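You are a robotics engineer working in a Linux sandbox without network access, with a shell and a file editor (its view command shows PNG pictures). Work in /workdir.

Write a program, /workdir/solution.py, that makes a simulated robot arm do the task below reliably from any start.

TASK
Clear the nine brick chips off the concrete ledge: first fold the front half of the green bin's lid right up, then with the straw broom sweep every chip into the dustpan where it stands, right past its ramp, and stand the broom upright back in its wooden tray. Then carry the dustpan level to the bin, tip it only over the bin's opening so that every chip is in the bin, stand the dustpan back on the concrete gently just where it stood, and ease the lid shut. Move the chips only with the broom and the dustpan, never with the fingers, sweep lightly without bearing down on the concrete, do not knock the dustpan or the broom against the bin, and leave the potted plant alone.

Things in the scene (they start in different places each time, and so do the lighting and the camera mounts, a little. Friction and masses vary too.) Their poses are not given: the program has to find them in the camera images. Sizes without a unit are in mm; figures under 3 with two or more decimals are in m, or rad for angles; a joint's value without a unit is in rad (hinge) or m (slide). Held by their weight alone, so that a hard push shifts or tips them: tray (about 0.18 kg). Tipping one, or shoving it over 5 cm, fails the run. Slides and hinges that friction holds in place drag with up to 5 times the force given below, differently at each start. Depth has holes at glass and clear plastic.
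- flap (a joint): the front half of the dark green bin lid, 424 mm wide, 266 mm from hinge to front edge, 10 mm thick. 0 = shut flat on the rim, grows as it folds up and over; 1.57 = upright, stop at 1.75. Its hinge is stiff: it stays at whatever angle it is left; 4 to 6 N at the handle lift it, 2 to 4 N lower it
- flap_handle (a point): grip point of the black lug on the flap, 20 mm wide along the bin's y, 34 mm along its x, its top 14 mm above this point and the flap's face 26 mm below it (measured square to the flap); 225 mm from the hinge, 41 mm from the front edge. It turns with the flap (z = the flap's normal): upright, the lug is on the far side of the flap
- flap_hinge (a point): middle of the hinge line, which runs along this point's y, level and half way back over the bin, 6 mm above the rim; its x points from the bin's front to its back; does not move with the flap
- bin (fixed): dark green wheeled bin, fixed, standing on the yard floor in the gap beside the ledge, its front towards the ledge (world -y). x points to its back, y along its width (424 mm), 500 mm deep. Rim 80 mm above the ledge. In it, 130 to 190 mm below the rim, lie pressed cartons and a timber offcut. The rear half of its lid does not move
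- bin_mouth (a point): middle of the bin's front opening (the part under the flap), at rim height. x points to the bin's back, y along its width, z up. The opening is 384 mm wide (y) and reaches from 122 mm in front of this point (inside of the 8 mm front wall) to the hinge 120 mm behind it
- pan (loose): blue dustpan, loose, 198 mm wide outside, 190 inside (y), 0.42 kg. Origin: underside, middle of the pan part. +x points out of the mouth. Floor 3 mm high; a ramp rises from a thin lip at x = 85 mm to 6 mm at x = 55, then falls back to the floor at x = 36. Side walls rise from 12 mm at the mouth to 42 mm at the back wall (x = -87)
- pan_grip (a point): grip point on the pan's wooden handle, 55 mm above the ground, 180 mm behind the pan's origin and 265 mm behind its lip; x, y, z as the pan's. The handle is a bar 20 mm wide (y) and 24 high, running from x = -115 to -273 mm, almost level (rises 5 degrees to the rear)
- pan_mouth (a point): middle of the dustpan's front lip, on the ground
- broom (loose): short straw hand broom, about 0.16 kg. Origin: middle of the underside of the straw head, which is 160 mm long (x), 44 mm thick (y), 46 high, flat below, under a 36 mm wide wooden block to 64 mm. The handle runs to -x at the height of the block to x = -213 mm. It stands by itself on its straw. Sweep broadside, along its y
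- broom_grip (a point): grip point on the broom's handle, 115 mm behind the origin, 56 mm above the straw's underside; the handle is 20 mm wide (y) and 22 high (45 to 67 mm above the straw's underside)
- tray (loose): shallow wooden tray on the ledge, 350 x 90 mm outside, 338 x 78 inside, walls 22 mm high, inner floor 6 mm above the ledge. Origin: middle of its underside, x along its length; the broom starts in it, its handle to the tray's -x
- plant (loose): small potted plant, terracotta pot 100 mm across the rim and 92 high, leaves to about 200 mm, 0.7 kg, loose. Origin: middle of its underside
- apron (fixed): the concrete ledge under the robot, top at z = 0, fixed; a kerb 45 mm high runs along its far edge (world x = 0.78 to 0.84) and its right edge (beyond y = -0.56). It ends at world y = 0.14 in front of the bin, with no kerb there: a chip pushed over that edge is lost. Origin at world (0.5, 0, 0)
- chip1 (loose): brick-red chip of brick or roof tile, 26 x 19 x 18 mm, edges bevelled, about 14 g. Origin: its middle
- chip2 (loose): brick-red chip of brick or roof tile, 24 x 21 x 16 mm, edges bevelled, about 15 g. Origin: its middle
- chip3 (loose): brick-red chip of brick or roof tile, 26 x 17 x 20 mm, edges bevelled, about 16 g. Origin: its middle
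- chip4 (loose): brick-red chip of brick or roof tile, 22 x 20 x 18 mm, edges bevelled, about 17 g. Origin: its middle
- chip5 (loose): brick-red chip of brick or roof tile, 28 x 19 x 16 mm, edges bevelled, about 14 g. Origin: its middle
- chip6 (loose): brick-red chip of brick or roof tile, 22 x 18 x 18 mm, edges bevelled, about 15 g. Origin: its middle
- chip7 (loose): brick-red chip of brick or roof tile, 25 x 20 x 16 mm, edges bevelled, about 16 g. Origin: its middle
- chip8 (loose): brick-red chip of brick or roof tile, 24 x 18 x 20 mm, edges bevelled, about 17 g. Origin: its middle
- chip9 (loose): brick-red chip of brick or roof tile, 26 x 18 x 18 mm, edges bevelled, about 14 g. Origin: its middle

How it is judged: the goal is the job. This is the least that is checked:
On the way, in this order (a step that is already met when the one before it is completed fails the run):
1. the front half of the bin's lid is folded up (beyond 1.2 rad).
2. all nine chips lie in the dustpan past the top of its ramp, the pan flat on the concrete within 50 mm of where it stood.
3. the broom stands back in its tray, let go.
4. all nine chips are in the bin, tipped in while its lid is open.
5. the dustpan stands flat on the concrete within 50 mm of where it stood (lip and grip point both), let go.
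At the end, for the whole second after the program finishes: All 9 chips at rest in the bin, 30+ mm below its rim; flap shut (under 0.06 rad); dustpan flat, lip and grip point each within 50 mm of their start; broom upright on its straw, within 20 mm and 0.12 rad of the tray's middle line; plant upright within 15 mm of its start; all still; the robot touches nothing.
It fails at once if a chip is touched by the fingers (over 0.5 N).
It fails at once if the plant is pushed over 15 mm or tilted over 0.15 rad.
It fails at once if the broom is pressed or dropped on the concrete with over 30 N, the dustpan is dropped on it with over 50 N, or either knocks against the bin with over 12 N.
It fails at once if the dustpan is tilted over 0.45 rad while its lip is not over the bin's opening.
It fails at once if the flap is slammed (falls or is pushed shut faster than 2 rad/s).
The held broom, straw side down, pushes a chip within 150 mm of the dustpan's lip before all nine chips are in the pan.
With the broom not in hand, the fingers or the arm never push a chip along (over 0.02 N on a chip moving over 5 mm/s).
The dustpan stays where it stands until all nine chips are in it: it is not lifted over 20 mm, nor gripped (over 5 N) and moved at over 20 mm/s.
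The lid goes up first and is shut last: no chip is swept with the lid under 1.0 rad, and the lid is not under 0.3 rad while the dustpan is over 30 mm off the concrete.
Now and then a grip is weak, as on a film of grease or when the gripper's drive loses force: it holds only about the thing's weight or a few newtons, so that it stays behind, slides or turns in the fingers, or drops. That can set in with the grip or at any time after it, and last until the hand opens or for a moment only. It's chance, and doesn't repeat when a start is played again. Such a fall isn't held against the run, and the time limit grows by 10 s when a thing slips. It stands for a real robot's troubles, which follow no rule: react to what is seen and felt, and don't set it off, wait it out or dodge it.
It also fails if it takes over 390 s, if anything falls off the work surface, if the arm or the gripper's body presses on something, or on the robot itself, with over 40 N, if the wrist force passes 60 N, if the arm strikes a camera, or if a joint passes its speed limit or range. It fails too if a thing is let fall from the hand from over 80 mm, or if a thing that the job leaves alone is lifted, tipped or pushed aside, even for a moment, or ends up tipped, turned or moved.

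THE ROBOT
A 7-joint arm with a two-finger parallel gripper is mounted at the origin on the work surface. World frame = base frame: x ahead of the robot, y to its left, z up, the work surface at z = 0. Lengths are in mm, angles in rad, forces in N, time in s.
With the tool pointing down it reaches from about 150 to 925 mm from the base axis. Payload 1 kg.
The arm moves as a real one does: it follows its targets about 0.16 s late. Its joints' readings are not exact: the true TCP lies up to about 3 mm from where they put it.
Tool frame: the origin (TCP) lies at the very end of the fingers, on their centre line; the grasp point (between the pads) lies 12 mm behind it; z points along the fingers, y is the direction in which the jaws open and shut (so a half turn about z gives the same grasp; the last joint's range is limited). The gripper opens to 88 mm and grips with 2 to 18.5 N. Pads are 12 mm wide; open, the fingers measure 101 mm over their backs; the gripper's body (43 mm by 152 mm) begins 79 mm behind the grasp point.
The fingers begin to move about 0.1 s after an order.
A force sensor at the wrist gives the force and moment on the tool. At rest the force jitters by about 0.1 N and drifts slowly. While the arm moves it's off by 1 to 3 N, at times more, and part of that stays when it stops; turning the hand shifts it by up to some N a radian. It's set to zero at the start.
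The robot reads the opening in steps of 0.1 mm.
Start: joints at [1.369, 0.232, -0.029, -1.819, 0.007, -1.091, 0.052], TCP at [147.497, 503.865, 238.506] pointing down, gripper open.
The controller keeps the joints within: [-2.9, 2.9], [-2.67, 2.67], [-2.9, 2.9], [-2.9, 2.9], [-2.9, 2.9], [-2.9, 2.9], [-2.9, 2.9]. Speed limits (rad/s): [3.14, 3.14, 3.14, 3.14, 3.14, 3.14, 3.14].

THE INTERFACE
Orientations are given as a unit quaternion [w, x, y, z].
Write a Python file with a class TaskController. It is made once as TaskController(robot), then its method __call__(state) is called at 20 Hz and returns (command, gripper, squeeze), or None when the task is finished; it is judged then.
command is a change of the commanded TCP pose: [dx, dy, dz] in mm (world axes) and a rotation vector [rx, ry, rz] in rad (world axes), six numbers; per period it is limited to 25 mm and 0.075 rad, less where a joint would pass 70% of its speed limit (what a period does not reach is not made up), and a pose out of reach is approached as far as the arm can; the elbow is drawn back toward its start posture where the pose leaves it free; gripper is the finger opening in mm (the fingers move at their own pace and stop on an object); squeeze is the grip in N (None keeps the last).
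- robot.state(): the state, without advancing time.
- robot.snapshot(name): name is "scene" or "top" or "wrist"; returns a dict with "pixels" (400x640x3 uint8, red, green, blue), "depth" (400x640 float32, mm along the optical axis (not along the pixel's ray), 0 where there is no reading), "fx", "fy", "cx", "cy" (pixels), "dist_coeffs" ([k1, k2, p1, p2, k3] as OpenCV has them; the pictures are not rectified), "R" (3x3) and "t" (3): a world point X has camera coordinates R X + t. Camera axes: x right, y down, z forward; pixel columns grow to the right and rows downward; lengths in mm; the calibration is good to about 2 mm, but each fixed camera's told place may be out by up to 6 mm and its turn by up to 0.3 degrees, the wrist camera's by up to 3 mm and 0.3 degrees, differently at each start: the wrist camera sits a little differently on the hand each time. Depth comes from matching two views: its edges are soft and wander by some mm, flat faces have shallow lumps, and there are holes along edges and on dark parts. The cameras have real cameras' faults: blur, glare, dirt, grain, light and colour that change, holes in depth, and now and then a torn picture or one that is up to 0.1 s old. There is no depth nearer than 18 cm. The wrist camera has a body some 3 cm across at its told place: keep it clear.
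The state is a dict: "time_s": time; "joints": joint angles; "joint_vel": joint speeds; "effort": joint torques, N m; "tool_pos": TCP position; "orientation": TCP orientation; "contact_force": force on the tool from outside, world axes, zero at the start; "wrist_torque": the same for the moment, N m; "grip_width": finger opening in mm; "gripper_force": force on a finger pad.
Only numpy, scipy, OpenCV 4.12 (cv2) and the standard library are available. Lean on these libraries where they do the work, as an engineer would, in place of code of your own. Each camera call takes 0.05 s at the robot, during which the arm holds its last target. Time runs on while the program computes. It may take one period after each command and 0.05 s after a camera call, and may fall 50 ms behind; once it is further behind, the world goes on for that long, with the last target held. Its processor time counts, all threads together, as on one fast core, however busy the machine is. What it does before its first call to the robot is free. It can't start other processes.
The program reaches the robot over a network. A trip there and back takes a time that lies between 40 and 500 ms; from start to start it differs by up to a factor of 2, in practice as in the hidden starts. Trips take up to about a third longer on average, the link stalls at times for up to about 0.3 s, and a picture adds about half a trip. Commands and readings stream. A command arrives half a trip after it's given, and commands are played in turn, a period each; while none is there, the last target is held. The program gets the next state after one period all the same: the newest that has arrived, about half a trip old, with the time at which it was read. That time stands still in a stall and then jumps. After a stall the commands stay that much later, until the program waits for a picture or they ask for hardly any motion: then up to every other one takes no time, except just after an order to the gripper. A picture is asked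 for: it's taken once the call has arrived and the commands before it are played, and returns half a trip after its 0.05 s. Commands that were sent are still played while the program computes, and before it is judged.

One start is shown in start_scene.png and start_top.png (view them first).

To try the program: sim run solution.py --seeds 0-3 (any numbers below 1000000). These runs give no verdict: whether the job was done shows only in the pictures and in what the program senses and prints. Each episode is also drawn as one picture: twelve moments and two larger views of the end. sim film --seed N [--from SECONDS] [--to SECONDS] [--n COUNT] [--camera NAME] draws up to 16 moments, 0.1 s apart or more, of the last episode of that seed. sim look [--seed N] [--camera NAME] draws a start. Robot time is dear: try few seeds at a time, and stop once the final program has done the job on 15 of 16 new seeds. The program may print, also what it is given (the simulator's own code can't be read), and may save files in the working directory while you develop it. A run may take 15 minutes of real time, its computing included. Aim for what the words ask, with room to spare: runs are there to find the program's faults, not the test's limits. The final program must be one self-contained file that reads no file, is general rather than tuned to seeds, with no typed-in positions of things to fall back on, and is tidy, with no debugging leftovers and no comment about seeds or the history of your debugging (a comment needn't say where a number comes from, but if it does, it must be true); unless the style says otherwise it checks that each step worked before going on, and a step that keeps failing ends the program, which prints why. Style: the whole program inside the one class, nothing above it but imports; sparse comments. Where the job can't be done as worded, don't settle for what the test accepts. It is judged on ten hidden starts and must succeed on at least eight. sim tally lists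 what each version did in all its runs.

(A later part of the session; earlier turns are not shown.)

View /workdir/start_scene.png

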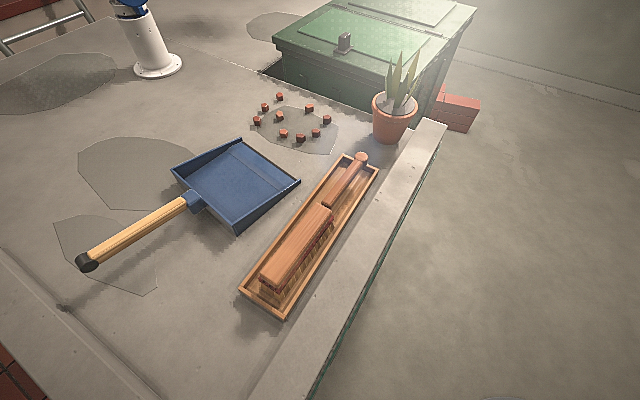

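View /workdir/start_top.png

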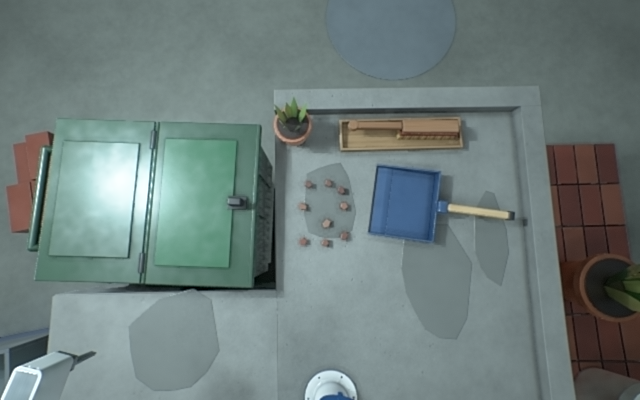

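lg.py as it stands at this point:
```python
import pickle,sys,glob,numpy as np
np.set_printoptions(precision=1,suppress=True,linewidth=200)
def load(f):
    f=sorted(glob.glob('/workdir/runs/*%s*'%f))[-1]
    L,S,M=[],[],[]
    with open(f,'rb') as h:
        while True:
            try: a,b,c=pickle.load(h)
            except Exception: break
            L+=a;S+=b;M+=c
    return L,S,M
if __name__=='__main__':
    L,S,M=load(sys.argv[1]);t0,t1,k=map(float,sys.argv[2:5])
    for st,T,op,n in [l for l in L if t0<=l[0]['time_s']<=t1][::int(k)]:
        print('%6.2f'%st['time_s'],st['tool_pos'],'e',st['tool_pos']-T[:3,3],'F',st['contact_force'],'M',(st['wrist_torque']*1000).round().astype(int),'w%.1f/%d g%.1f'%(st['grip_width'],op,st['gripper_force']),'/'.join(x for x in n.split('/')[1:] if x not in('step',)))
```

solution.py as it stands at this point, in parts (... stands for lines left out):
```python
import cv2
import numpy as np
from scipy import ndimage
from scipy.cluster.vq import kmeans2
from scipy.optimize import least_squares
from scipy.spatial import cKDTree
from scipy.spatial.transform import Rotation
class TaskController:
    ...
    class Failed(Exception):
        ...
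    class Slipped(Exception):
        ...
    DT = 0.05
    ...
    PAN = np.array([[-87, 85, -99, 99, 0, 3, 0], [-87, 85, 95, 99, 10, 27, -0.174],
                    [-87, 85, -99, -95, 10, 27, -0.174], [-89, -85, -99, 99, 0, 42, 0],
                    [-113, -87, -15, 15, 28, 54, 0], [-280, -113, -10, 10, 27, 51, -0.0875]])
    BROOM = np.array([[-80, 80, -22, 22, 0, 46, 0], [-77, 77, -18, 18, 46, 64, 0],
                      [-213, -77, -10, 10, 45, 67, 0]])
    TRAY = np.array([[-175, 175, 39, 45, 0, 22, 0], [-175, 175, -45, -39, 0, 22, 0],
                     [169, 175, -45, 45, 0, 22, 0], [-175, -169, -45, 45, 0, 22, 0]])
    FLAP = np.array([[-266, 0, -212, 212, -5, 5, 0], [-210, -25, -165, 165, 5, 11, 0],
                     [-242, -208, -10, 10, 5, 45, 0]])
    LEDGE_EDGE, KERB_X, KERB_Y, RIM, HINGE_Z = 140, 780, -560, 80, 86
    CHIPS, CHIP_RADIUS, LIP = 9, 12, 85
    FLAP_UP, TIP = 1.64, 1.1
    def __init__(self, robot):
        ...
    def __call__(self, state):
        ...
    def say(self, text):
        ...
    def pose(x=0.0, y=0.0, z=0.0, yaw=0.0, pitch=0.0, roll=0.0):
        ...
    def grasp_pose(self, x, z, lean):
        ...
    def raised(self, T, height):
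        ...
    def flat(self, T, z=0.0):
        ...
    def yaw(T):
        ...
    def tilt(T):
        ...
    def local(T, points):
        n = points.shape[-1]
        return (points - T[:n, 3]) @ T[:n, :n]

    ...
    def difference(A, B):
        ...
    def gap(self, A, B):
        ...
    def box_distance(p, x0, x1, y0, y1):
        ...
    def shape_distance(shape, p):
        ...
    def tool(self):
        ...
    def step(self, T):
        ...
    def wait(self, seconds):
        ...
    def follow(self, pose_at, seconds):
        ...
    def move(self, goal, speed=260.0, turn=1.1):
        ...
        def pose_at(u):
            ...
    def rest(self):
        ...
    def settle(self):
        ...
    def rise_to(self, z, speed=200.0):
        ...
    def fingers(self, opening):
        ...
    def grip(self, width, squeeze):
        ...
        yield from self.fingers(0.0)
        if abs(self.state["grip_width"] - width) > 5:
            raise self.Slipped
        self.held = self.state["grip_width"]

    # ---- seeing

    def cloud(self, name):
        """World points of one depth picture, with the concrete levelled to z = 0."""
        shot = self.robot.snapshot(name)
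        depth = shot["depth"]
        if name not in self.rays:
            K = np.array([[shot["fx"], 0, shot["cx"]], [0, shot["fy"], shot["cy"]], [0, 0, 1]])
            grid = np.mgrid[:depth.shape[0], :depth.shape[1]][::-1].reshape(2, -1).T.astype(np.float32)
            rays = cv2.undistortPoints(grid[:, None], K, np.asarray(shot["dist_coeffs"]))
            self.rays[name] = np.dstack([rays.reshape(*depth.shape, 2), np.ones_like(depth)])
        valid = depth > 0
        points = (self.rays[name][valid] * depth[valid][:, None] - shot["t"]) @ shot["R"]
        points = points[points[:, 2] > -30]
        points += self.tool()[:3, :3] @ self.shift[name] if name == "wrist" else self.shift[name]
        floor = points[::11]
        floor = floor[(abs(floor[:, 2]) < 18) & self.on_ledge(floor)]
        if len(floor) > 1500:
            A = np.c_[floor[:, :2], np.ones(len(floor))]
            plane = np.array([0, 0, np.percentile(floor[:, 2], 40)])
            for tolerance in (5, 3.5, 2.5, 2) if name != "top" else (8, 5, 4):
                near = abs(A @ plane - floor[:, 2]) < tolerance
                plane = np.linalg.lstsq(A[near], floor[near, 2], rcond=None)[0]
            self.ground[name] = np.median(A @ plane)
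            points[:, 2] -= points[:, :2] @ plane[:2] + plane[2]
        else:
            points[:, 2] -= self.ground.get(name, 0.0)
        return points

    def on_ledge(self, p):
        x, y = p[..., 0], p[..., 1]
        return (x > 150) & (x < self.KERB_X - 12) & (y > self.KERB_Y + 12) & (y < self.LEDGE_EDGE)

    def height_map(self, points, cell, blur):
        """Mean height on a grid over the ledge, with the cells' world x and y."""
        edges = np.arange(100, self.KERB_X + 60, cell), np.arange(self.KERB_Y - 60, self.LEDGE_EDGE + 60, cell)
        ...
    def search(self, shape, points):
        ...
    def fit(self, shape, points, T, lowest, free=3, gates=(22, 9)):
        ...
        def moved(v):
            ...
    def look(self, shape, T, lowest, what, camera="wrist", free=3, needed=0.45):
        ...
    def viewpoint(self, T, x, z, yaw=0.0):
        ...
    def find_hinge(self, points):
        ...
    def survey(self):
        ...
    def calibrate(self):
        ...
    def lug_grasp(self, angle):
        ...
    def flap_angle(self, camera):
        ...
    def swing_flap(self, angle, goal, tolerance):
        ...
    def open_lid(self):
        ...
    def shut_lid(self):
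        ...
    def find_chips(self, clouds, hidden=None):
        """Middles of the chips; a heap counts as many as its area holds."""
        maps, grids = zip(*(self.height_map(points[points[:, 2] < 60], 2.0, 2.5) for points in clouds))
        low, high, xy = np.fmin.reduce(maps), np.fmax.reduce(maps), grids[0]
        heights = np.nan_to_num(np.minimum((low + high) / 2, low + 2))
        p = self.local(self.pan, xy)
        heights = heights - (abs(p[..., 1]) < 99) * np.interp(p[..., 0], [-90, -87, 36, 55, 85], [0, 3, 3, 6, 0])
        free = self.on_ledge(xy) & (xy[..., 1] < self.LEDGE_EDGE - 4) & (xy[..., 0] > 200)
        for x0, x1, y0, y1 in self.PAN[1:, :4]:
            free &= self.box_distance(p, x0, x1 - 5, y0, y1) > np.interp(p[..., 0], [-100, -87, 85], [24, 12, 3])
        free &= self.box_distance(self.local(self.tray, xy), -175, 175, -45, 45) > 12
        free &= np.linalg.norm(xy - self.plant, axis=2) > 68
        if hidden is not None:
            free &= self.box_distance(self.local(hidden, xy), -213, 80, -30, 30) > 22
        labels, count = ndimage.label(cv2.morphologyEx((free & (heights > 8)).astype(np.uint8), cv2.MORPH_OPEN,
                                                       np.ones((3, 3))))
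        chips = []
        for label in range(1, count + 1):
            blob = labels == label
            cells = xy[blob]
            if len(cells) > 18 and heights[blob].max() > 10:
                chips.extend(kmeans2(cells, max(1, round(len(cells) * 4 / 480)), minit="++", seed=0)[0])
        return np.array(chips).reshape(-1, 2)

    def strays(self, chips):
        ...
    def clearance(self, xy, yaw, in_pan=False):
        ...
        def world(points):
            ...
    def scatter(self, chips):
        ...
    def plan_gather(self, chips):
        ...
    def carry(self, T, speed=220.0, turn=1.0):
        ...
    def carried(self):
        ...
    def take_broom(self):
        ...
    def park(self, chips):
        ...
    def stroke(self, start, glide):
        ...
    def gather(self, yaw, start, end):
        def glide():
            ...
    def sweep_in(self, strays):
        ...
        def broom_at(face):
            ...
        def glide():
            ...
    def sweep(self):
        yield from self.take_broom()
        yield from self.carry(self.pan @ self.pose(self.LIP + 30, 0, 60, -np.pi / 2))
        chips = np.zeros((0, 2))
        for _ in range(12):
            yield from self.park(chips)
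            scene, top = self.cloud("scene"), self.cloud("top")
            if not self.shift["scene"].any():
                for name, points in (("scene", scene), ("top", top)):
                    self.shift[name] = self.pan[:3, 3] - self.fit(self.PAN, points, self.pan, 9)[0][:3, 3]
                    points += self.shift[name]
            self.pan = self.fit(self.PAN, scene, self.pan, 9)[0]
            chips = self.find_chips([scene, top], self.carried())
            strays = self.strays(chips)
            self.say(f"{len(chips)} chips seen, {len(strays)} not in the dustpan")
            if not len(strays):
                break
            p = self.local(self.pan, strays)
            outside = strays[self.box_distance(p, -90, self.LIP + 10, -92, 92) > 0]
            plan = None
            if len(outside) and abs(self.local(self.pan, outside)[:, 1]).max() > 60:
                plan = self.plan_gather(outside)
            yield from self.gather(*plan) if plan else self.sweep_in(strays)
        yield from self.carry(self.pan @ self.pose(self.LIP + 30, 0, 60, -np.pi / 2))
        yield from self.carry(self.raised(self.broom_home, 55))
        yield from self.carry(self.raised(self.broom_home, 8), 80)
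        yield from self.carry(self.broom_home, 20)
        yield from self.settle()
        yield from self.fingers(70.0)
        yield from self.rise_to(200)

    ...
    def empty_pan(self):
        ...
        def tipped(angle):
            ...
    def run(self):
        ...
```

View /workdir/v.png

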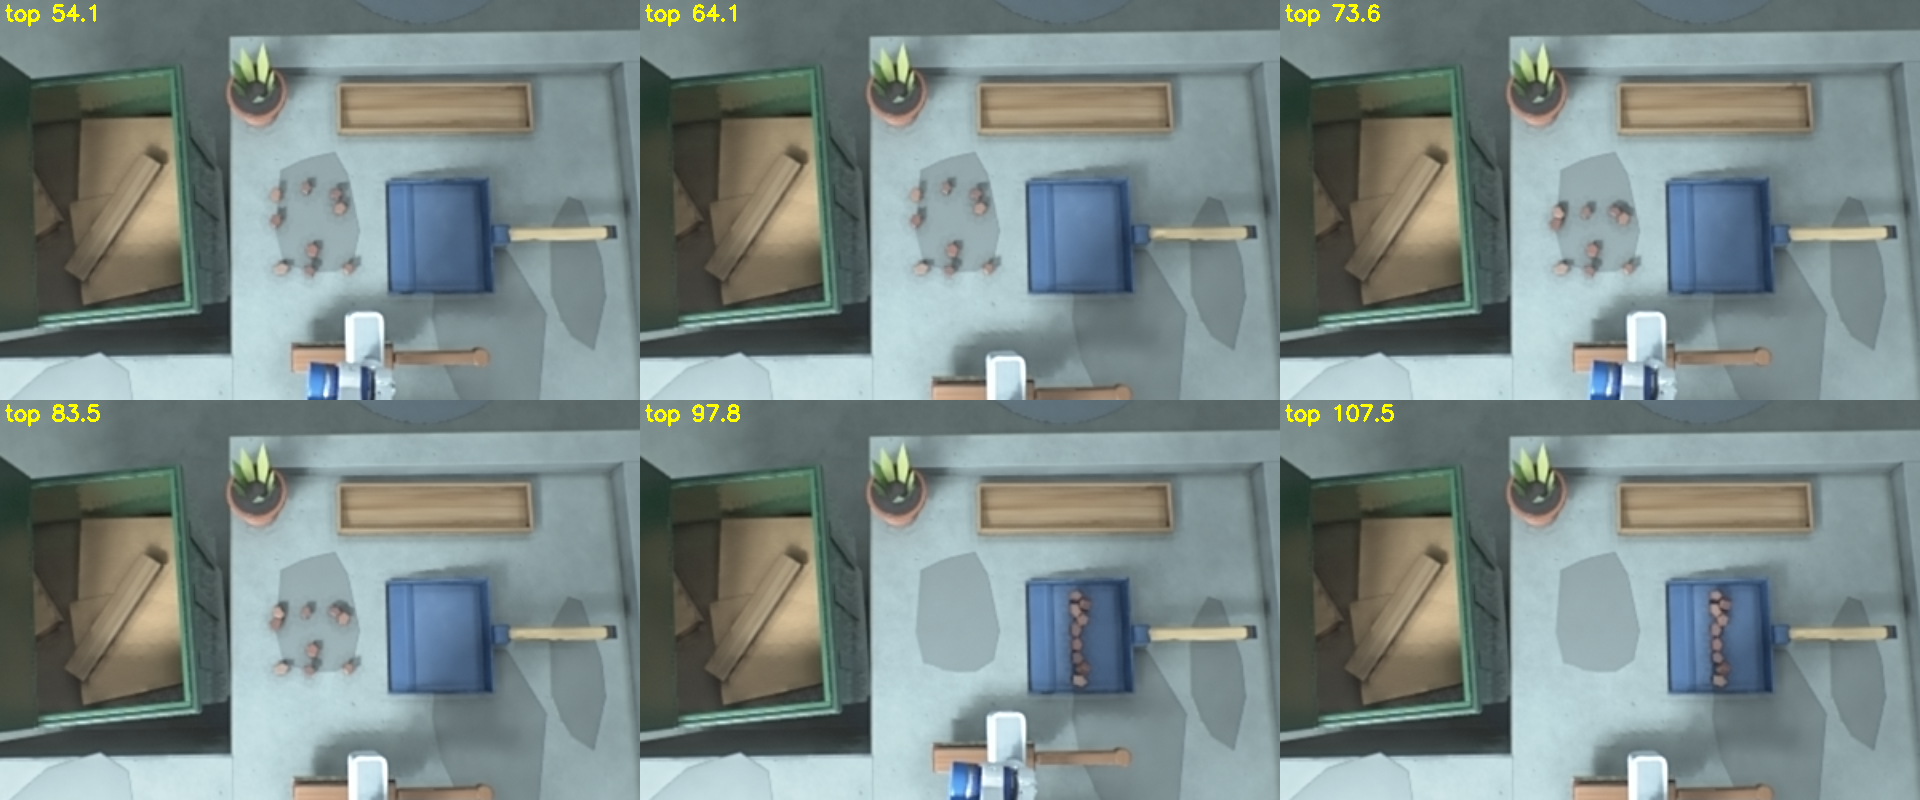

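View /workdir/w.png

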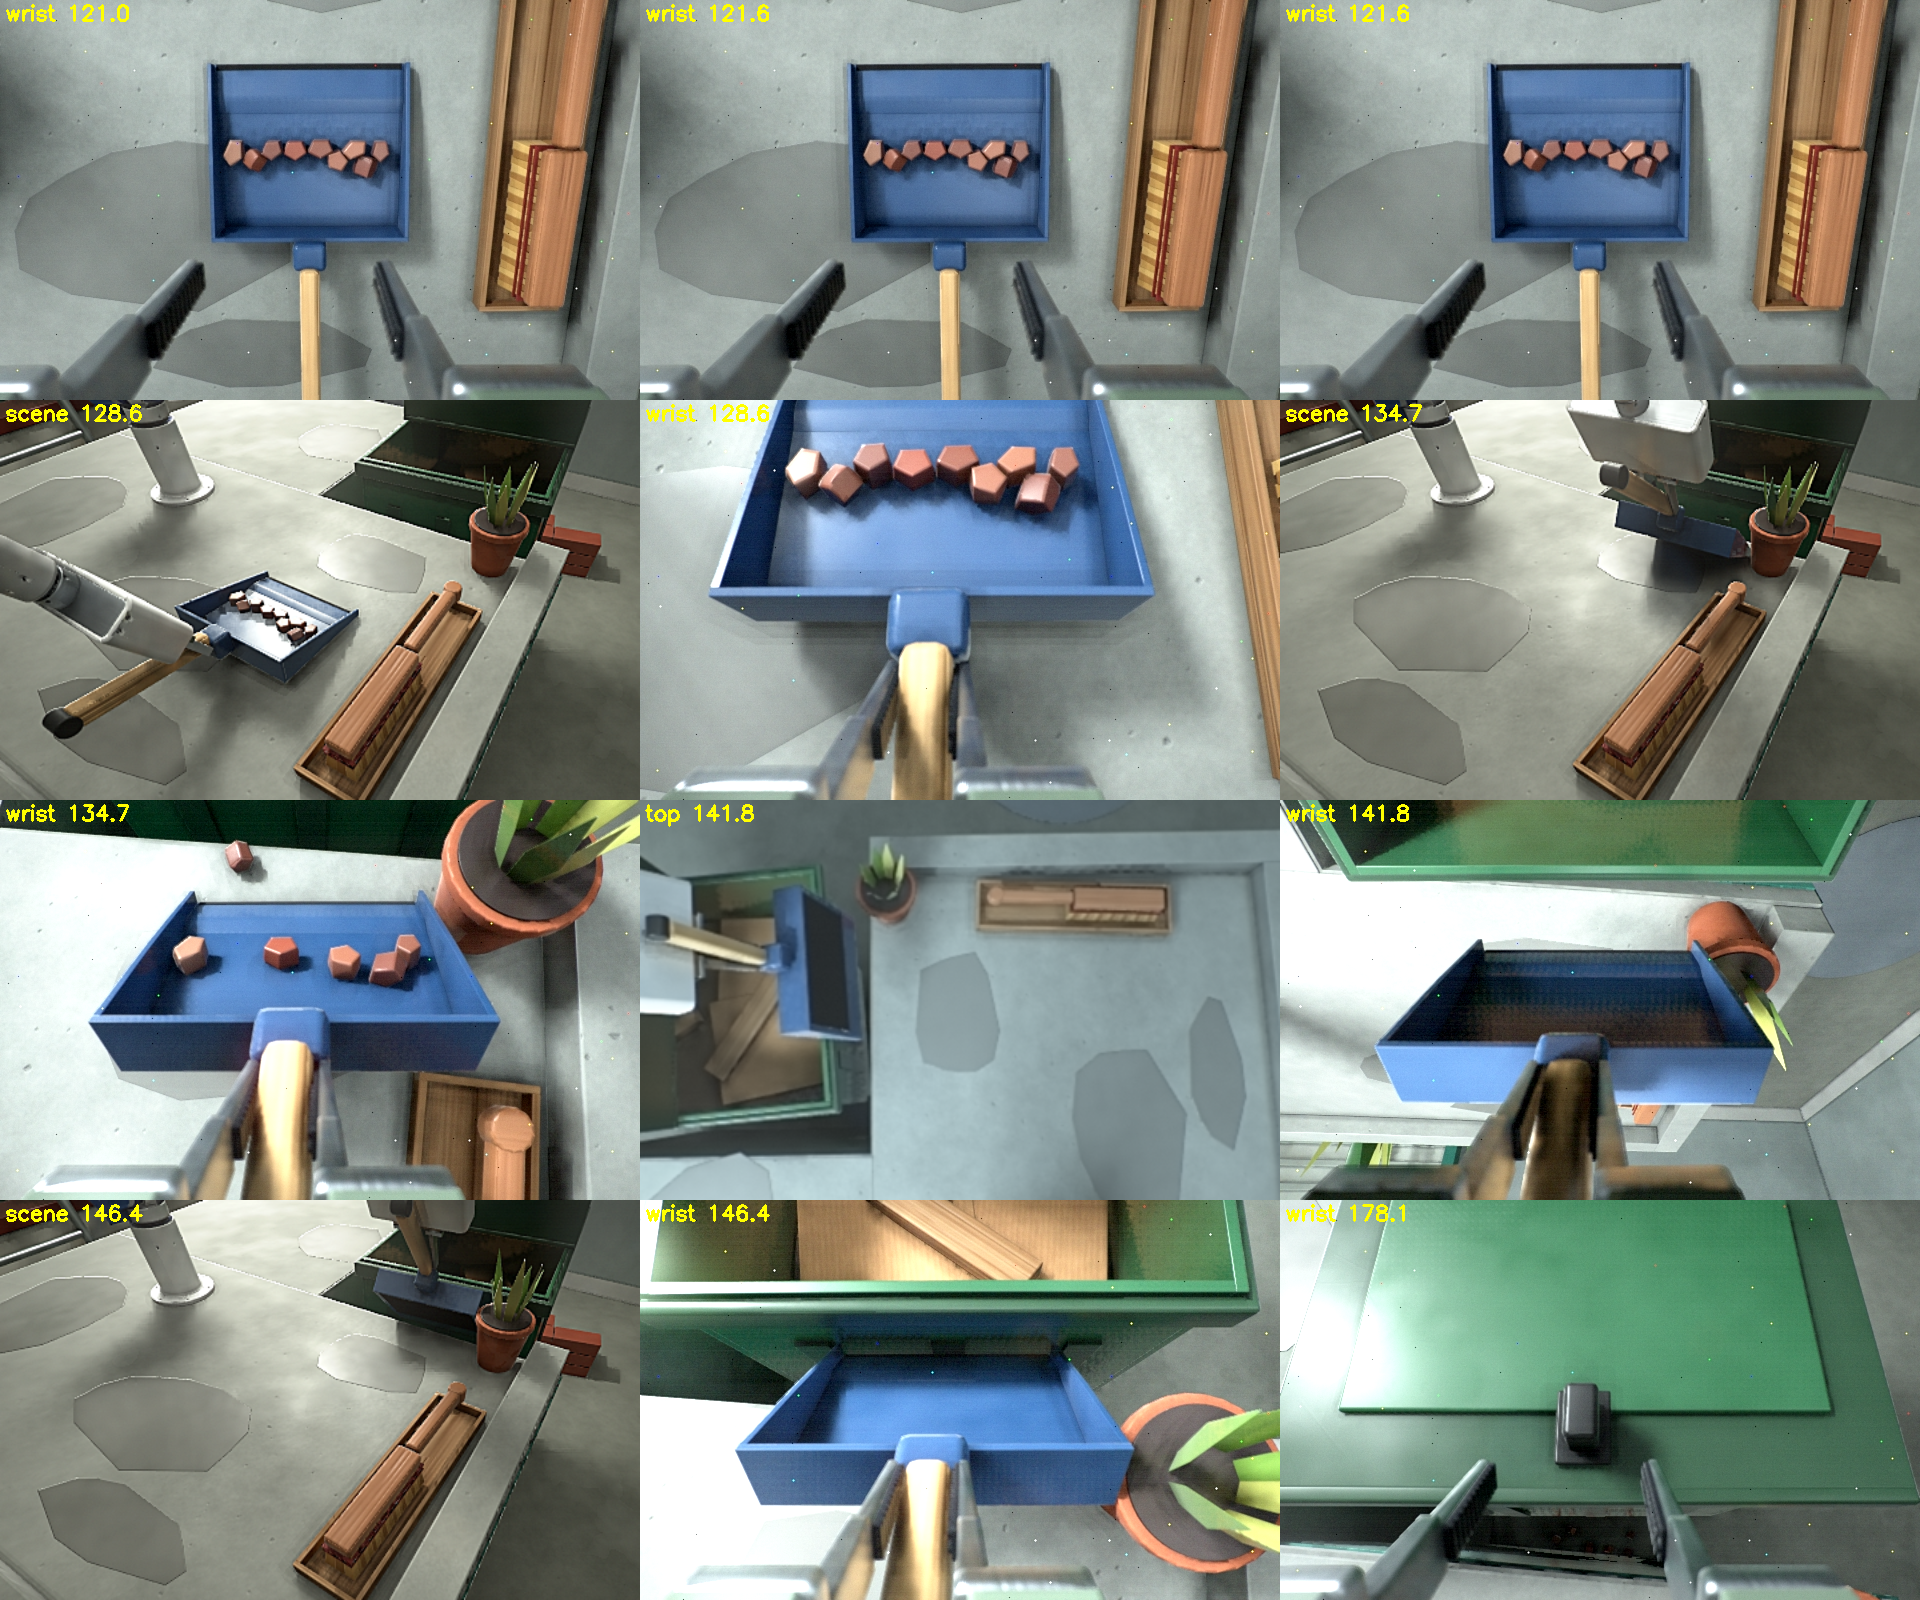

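```bash
cd /workdir; cat > rp.py <<'E'
from lg import *
import importlib,cv2,solution
from solution import *
class Rb:
    def snapshot(s,n): return s.d
def ctl(d):
    r=Rb();c=TaskController(r);use(c,d);return c
def use(c,d):
    c.robot.d=d;c.state=d['st'];c.shift={k:v.copy() for k,v in d['shift'].items()}
    for k,v in d['vars'].items(): setattr(c,k,v)
def six(T):
    e=Rotation.from_matrix(T[:3,:3]).as_euler('ZYX');return '%6.1f %6.1f %6.1f | %6.3f %6.3f %6.3f'%(*T[:3,3],*e)
def col(h,lo,hi): return cv2.applyColorMap(np.clip((np.nan_to_num(h,nan=-99)-lo)/(hi-lo)*255,0,255).astype(np.uint8),cv2.COLORMAP_TURBO)
E
python3 - <<'E'
s=open('/workdir/solution.py').read()
a=s.index("    def cloud(");b=s.index("    def on_ledge")
s=s[:a]+'''    def cloud(self, name):
        """World points of one depth picture, the concrete levelled to z = 0, as rows of x, y, z and a flag
        that is 0 beside the outline of a tall thing, where depth smears."""
        shot = self.robot.snapshot(name)
        depth = shot["depth"]
        if name not in self.rays:
            K = np.array([[shot["fx"], 0, shot["cx"]], [0, shot["fy"], shot["cy"]], [0, 0, 1]])
            grid = np.mgrid[:depth.shape[0], :depth.shape[1]][::-1].reshape(2, -1).T.astype(np.float32)
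            rays = cv2.undistortPoints(grid[:, None], K, np.asarray(shot["dist_coeffs"]))
            self.rays[name] = np.dstack([rays.reshape(*depth.shape, 2), np.ones_like(depth)])
        points = (self.rays[name] * depth[..., None] - shot["t"]) @ shot["R"]
        points += self.tool()[:3, :3] @ self.shift[name] if name == "wrist" else self.shift[name]
        floor = points[::3, ::3][depth[::3, ::3] > 0]
        floor = floor[(abs(floor[:, 2]) < 18) & self.on_ledge(floor)]
        if len(floor) > 2000 and self.held is None or name != "wrist":
            A = np.c_[floor[:, :2], np.ones(len(floor))]
            plane = np.array([0, 0, np.percentile(floor[:, 2], 40)])
            for tolerance in (5, 3.5, 2.5, 2) if name != "top" else (8, 5, 4):
                near = abs(A @ plane - floor[:, 2]) < tolerance
                plane = np.linalg.lstsq(A[near], floor[near, 2], rcond=None)[0]
            self.ground[name] = np.median(A @ plane)
            points[..., 2] -= points[..., :2] @ plane[:2] + plane[2]
        else:
            points[..., 2] -= self.ground.get(name, 0.0)
        valid = (depth > 0) & (points[..., 2] > -30)
        smeared = cv2.dilate((valid & (points[..., 2] > 48)).astype(np.uint8), np.ones((11, 11)))
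        return np.c_[points[valid], 1 - smeared[valid]]

'''+s[b:]
s=s.replace('''        n = points.shape[-1]
        return (points - T[:n, 3]) @ T[:n, :n]''','''        n = min(points.shape[-1], 3)
        return (points[..., :n] - T[:n, 3]) @ T[:n, :n]''')
s=s.replace("self.height_map(points[points[:, 2] < 60], 2.0, 2.5)","self.height_map(points[points[:, 3] > 0], 2.0, 2.5)")
s=s.replace("points += self.shift[name]\n","points[:, :3] += self.shift[name]\n")
open('/workdir/solution.py','w').write(s)
E
cat > t3.py <<'E'
from rp import *
L,S,M=load('8002');rows=[]
for a,b in zip(S,S[1:]):
    if a['name']=='scene' and b['name']=='top':
        c=ctl(a);sc=c.cloud('scene');use(c,b);tp=c.cloud('top')
        ch=c.find_chips([sc,tp],c.carried());print(a['st']['time_s'],len(ch),ch[ch[:,0]<370].tolist())
        for p in (sc,tp,np.vstack([sc,tp])):
            p=p[np.linalg.norm(p[:,:2]-c.target[:2,3],axis=1)>35]
            B,s=c.fit(c.BROOM,p,c.carried(),c.carried()[2,3]+20,6,(12,7));print('   ',six(np.linalg.inv(c.carried())@B),round(s,2))
        rows.append(np.hstack([col(c.height_map(p[p[:,3]>0],2.,2.5)[0],-5,25) for p in (sc,tp)]))
cv2.imwrite('v.png',np.vstack([np.hstack(rows[:2]),np.hstack(rows[2:4]),np.hstack(rows[4:6])]))
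d=[d for d in S if abs(d['st']['time_s']-146.4)<.2 and d['name']=='wrist'][0];c=ctl(d);c.held=1;p=c.local(c.hinge,c.cloud('wrist'));p=p[(p[:,1]>100)&(p[:,1]<170)]
for z in range(-60,5,5):
    q=p[(abs(p[:,2]-z)<2.5)&(p[:,0]>-290)];print(z+86,np.percentile(q[:,0],[2,50]) if len(q) else '')
E
python3 t3.py
```

View /workdir/v.png

```text
54.1417 11 []
      -1.3    7.9   -1.5 |  0.003 -0.002  0.083 0.53
       3.8    5.9   -0.8 |  0.007 -0.007 -0.036 0.42
       0.6    8.4   -1.0 |  0.003 -0.005  0.087 0.57
64.075 9 []
      -2.6    7.4   -1.0 | -0.013 -0.002  0.131 0.54
      -3.0   -1.3   -1.9 | -0.008 -0.007 -0.056 0.54
      -2.6    5.5   -1.4 | -0.012 -0.004  0.094 0.65
73.575 7 []
      -0.8    5.2   -0.6 |  0.004 -0.007  0.071 0.53
      -3.9   -3.2   -1.3 |  0.005 -0.006 -0.123 0.42
      -2.8    4.5   -0.8 |  0.006 -0.007  0.055 0.58
83.5333 7 []
      -2.2    6.4   -1.0 | -0.006 -0.004  0.117 0.54
      -2.4   -1.7   -1.4 | -0.007 -0.002 -0.054 0.55
      -2.6    5.2   -1.0 | -0.008 -0.005  0.097 0.64
97.85 7 []
      -4.2    8.9   -0.3 |  0.001 -0.005  0.128 0.51
      -2.9   -1.7   -1.1 |  0.004 -0.003 -0.078 0.42
      -3.0    7.8   -0.2 |  0.001 -0.005  0.109 0.56
107.4917 7 []
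      -3.5    6.6   -1.1 | -0.015 -0.002  0.117 0.54
      -2.7   -3.1   -1.5 | -0.009 -0.005 -0.072 0.54
      -2.7    4.6   -1.3 | -0.013 -0.004  0.078 0.64
26 [-252.6 -251.4]
31 [-254.2 -253.2]
36 [-255.2 -254.4]
41 [-257.4 -256.5]
46 [-258.7 -257.4]
51 [-260.1 -259.1]
56 [-260.7 -259.7]
61 [-260.6 -259.7]
66 [-260.5 -259.7]
71 [-260.3 -259. ]
76 [-258.9 -252.3]
81 [-247.9 -244.9]
86
```

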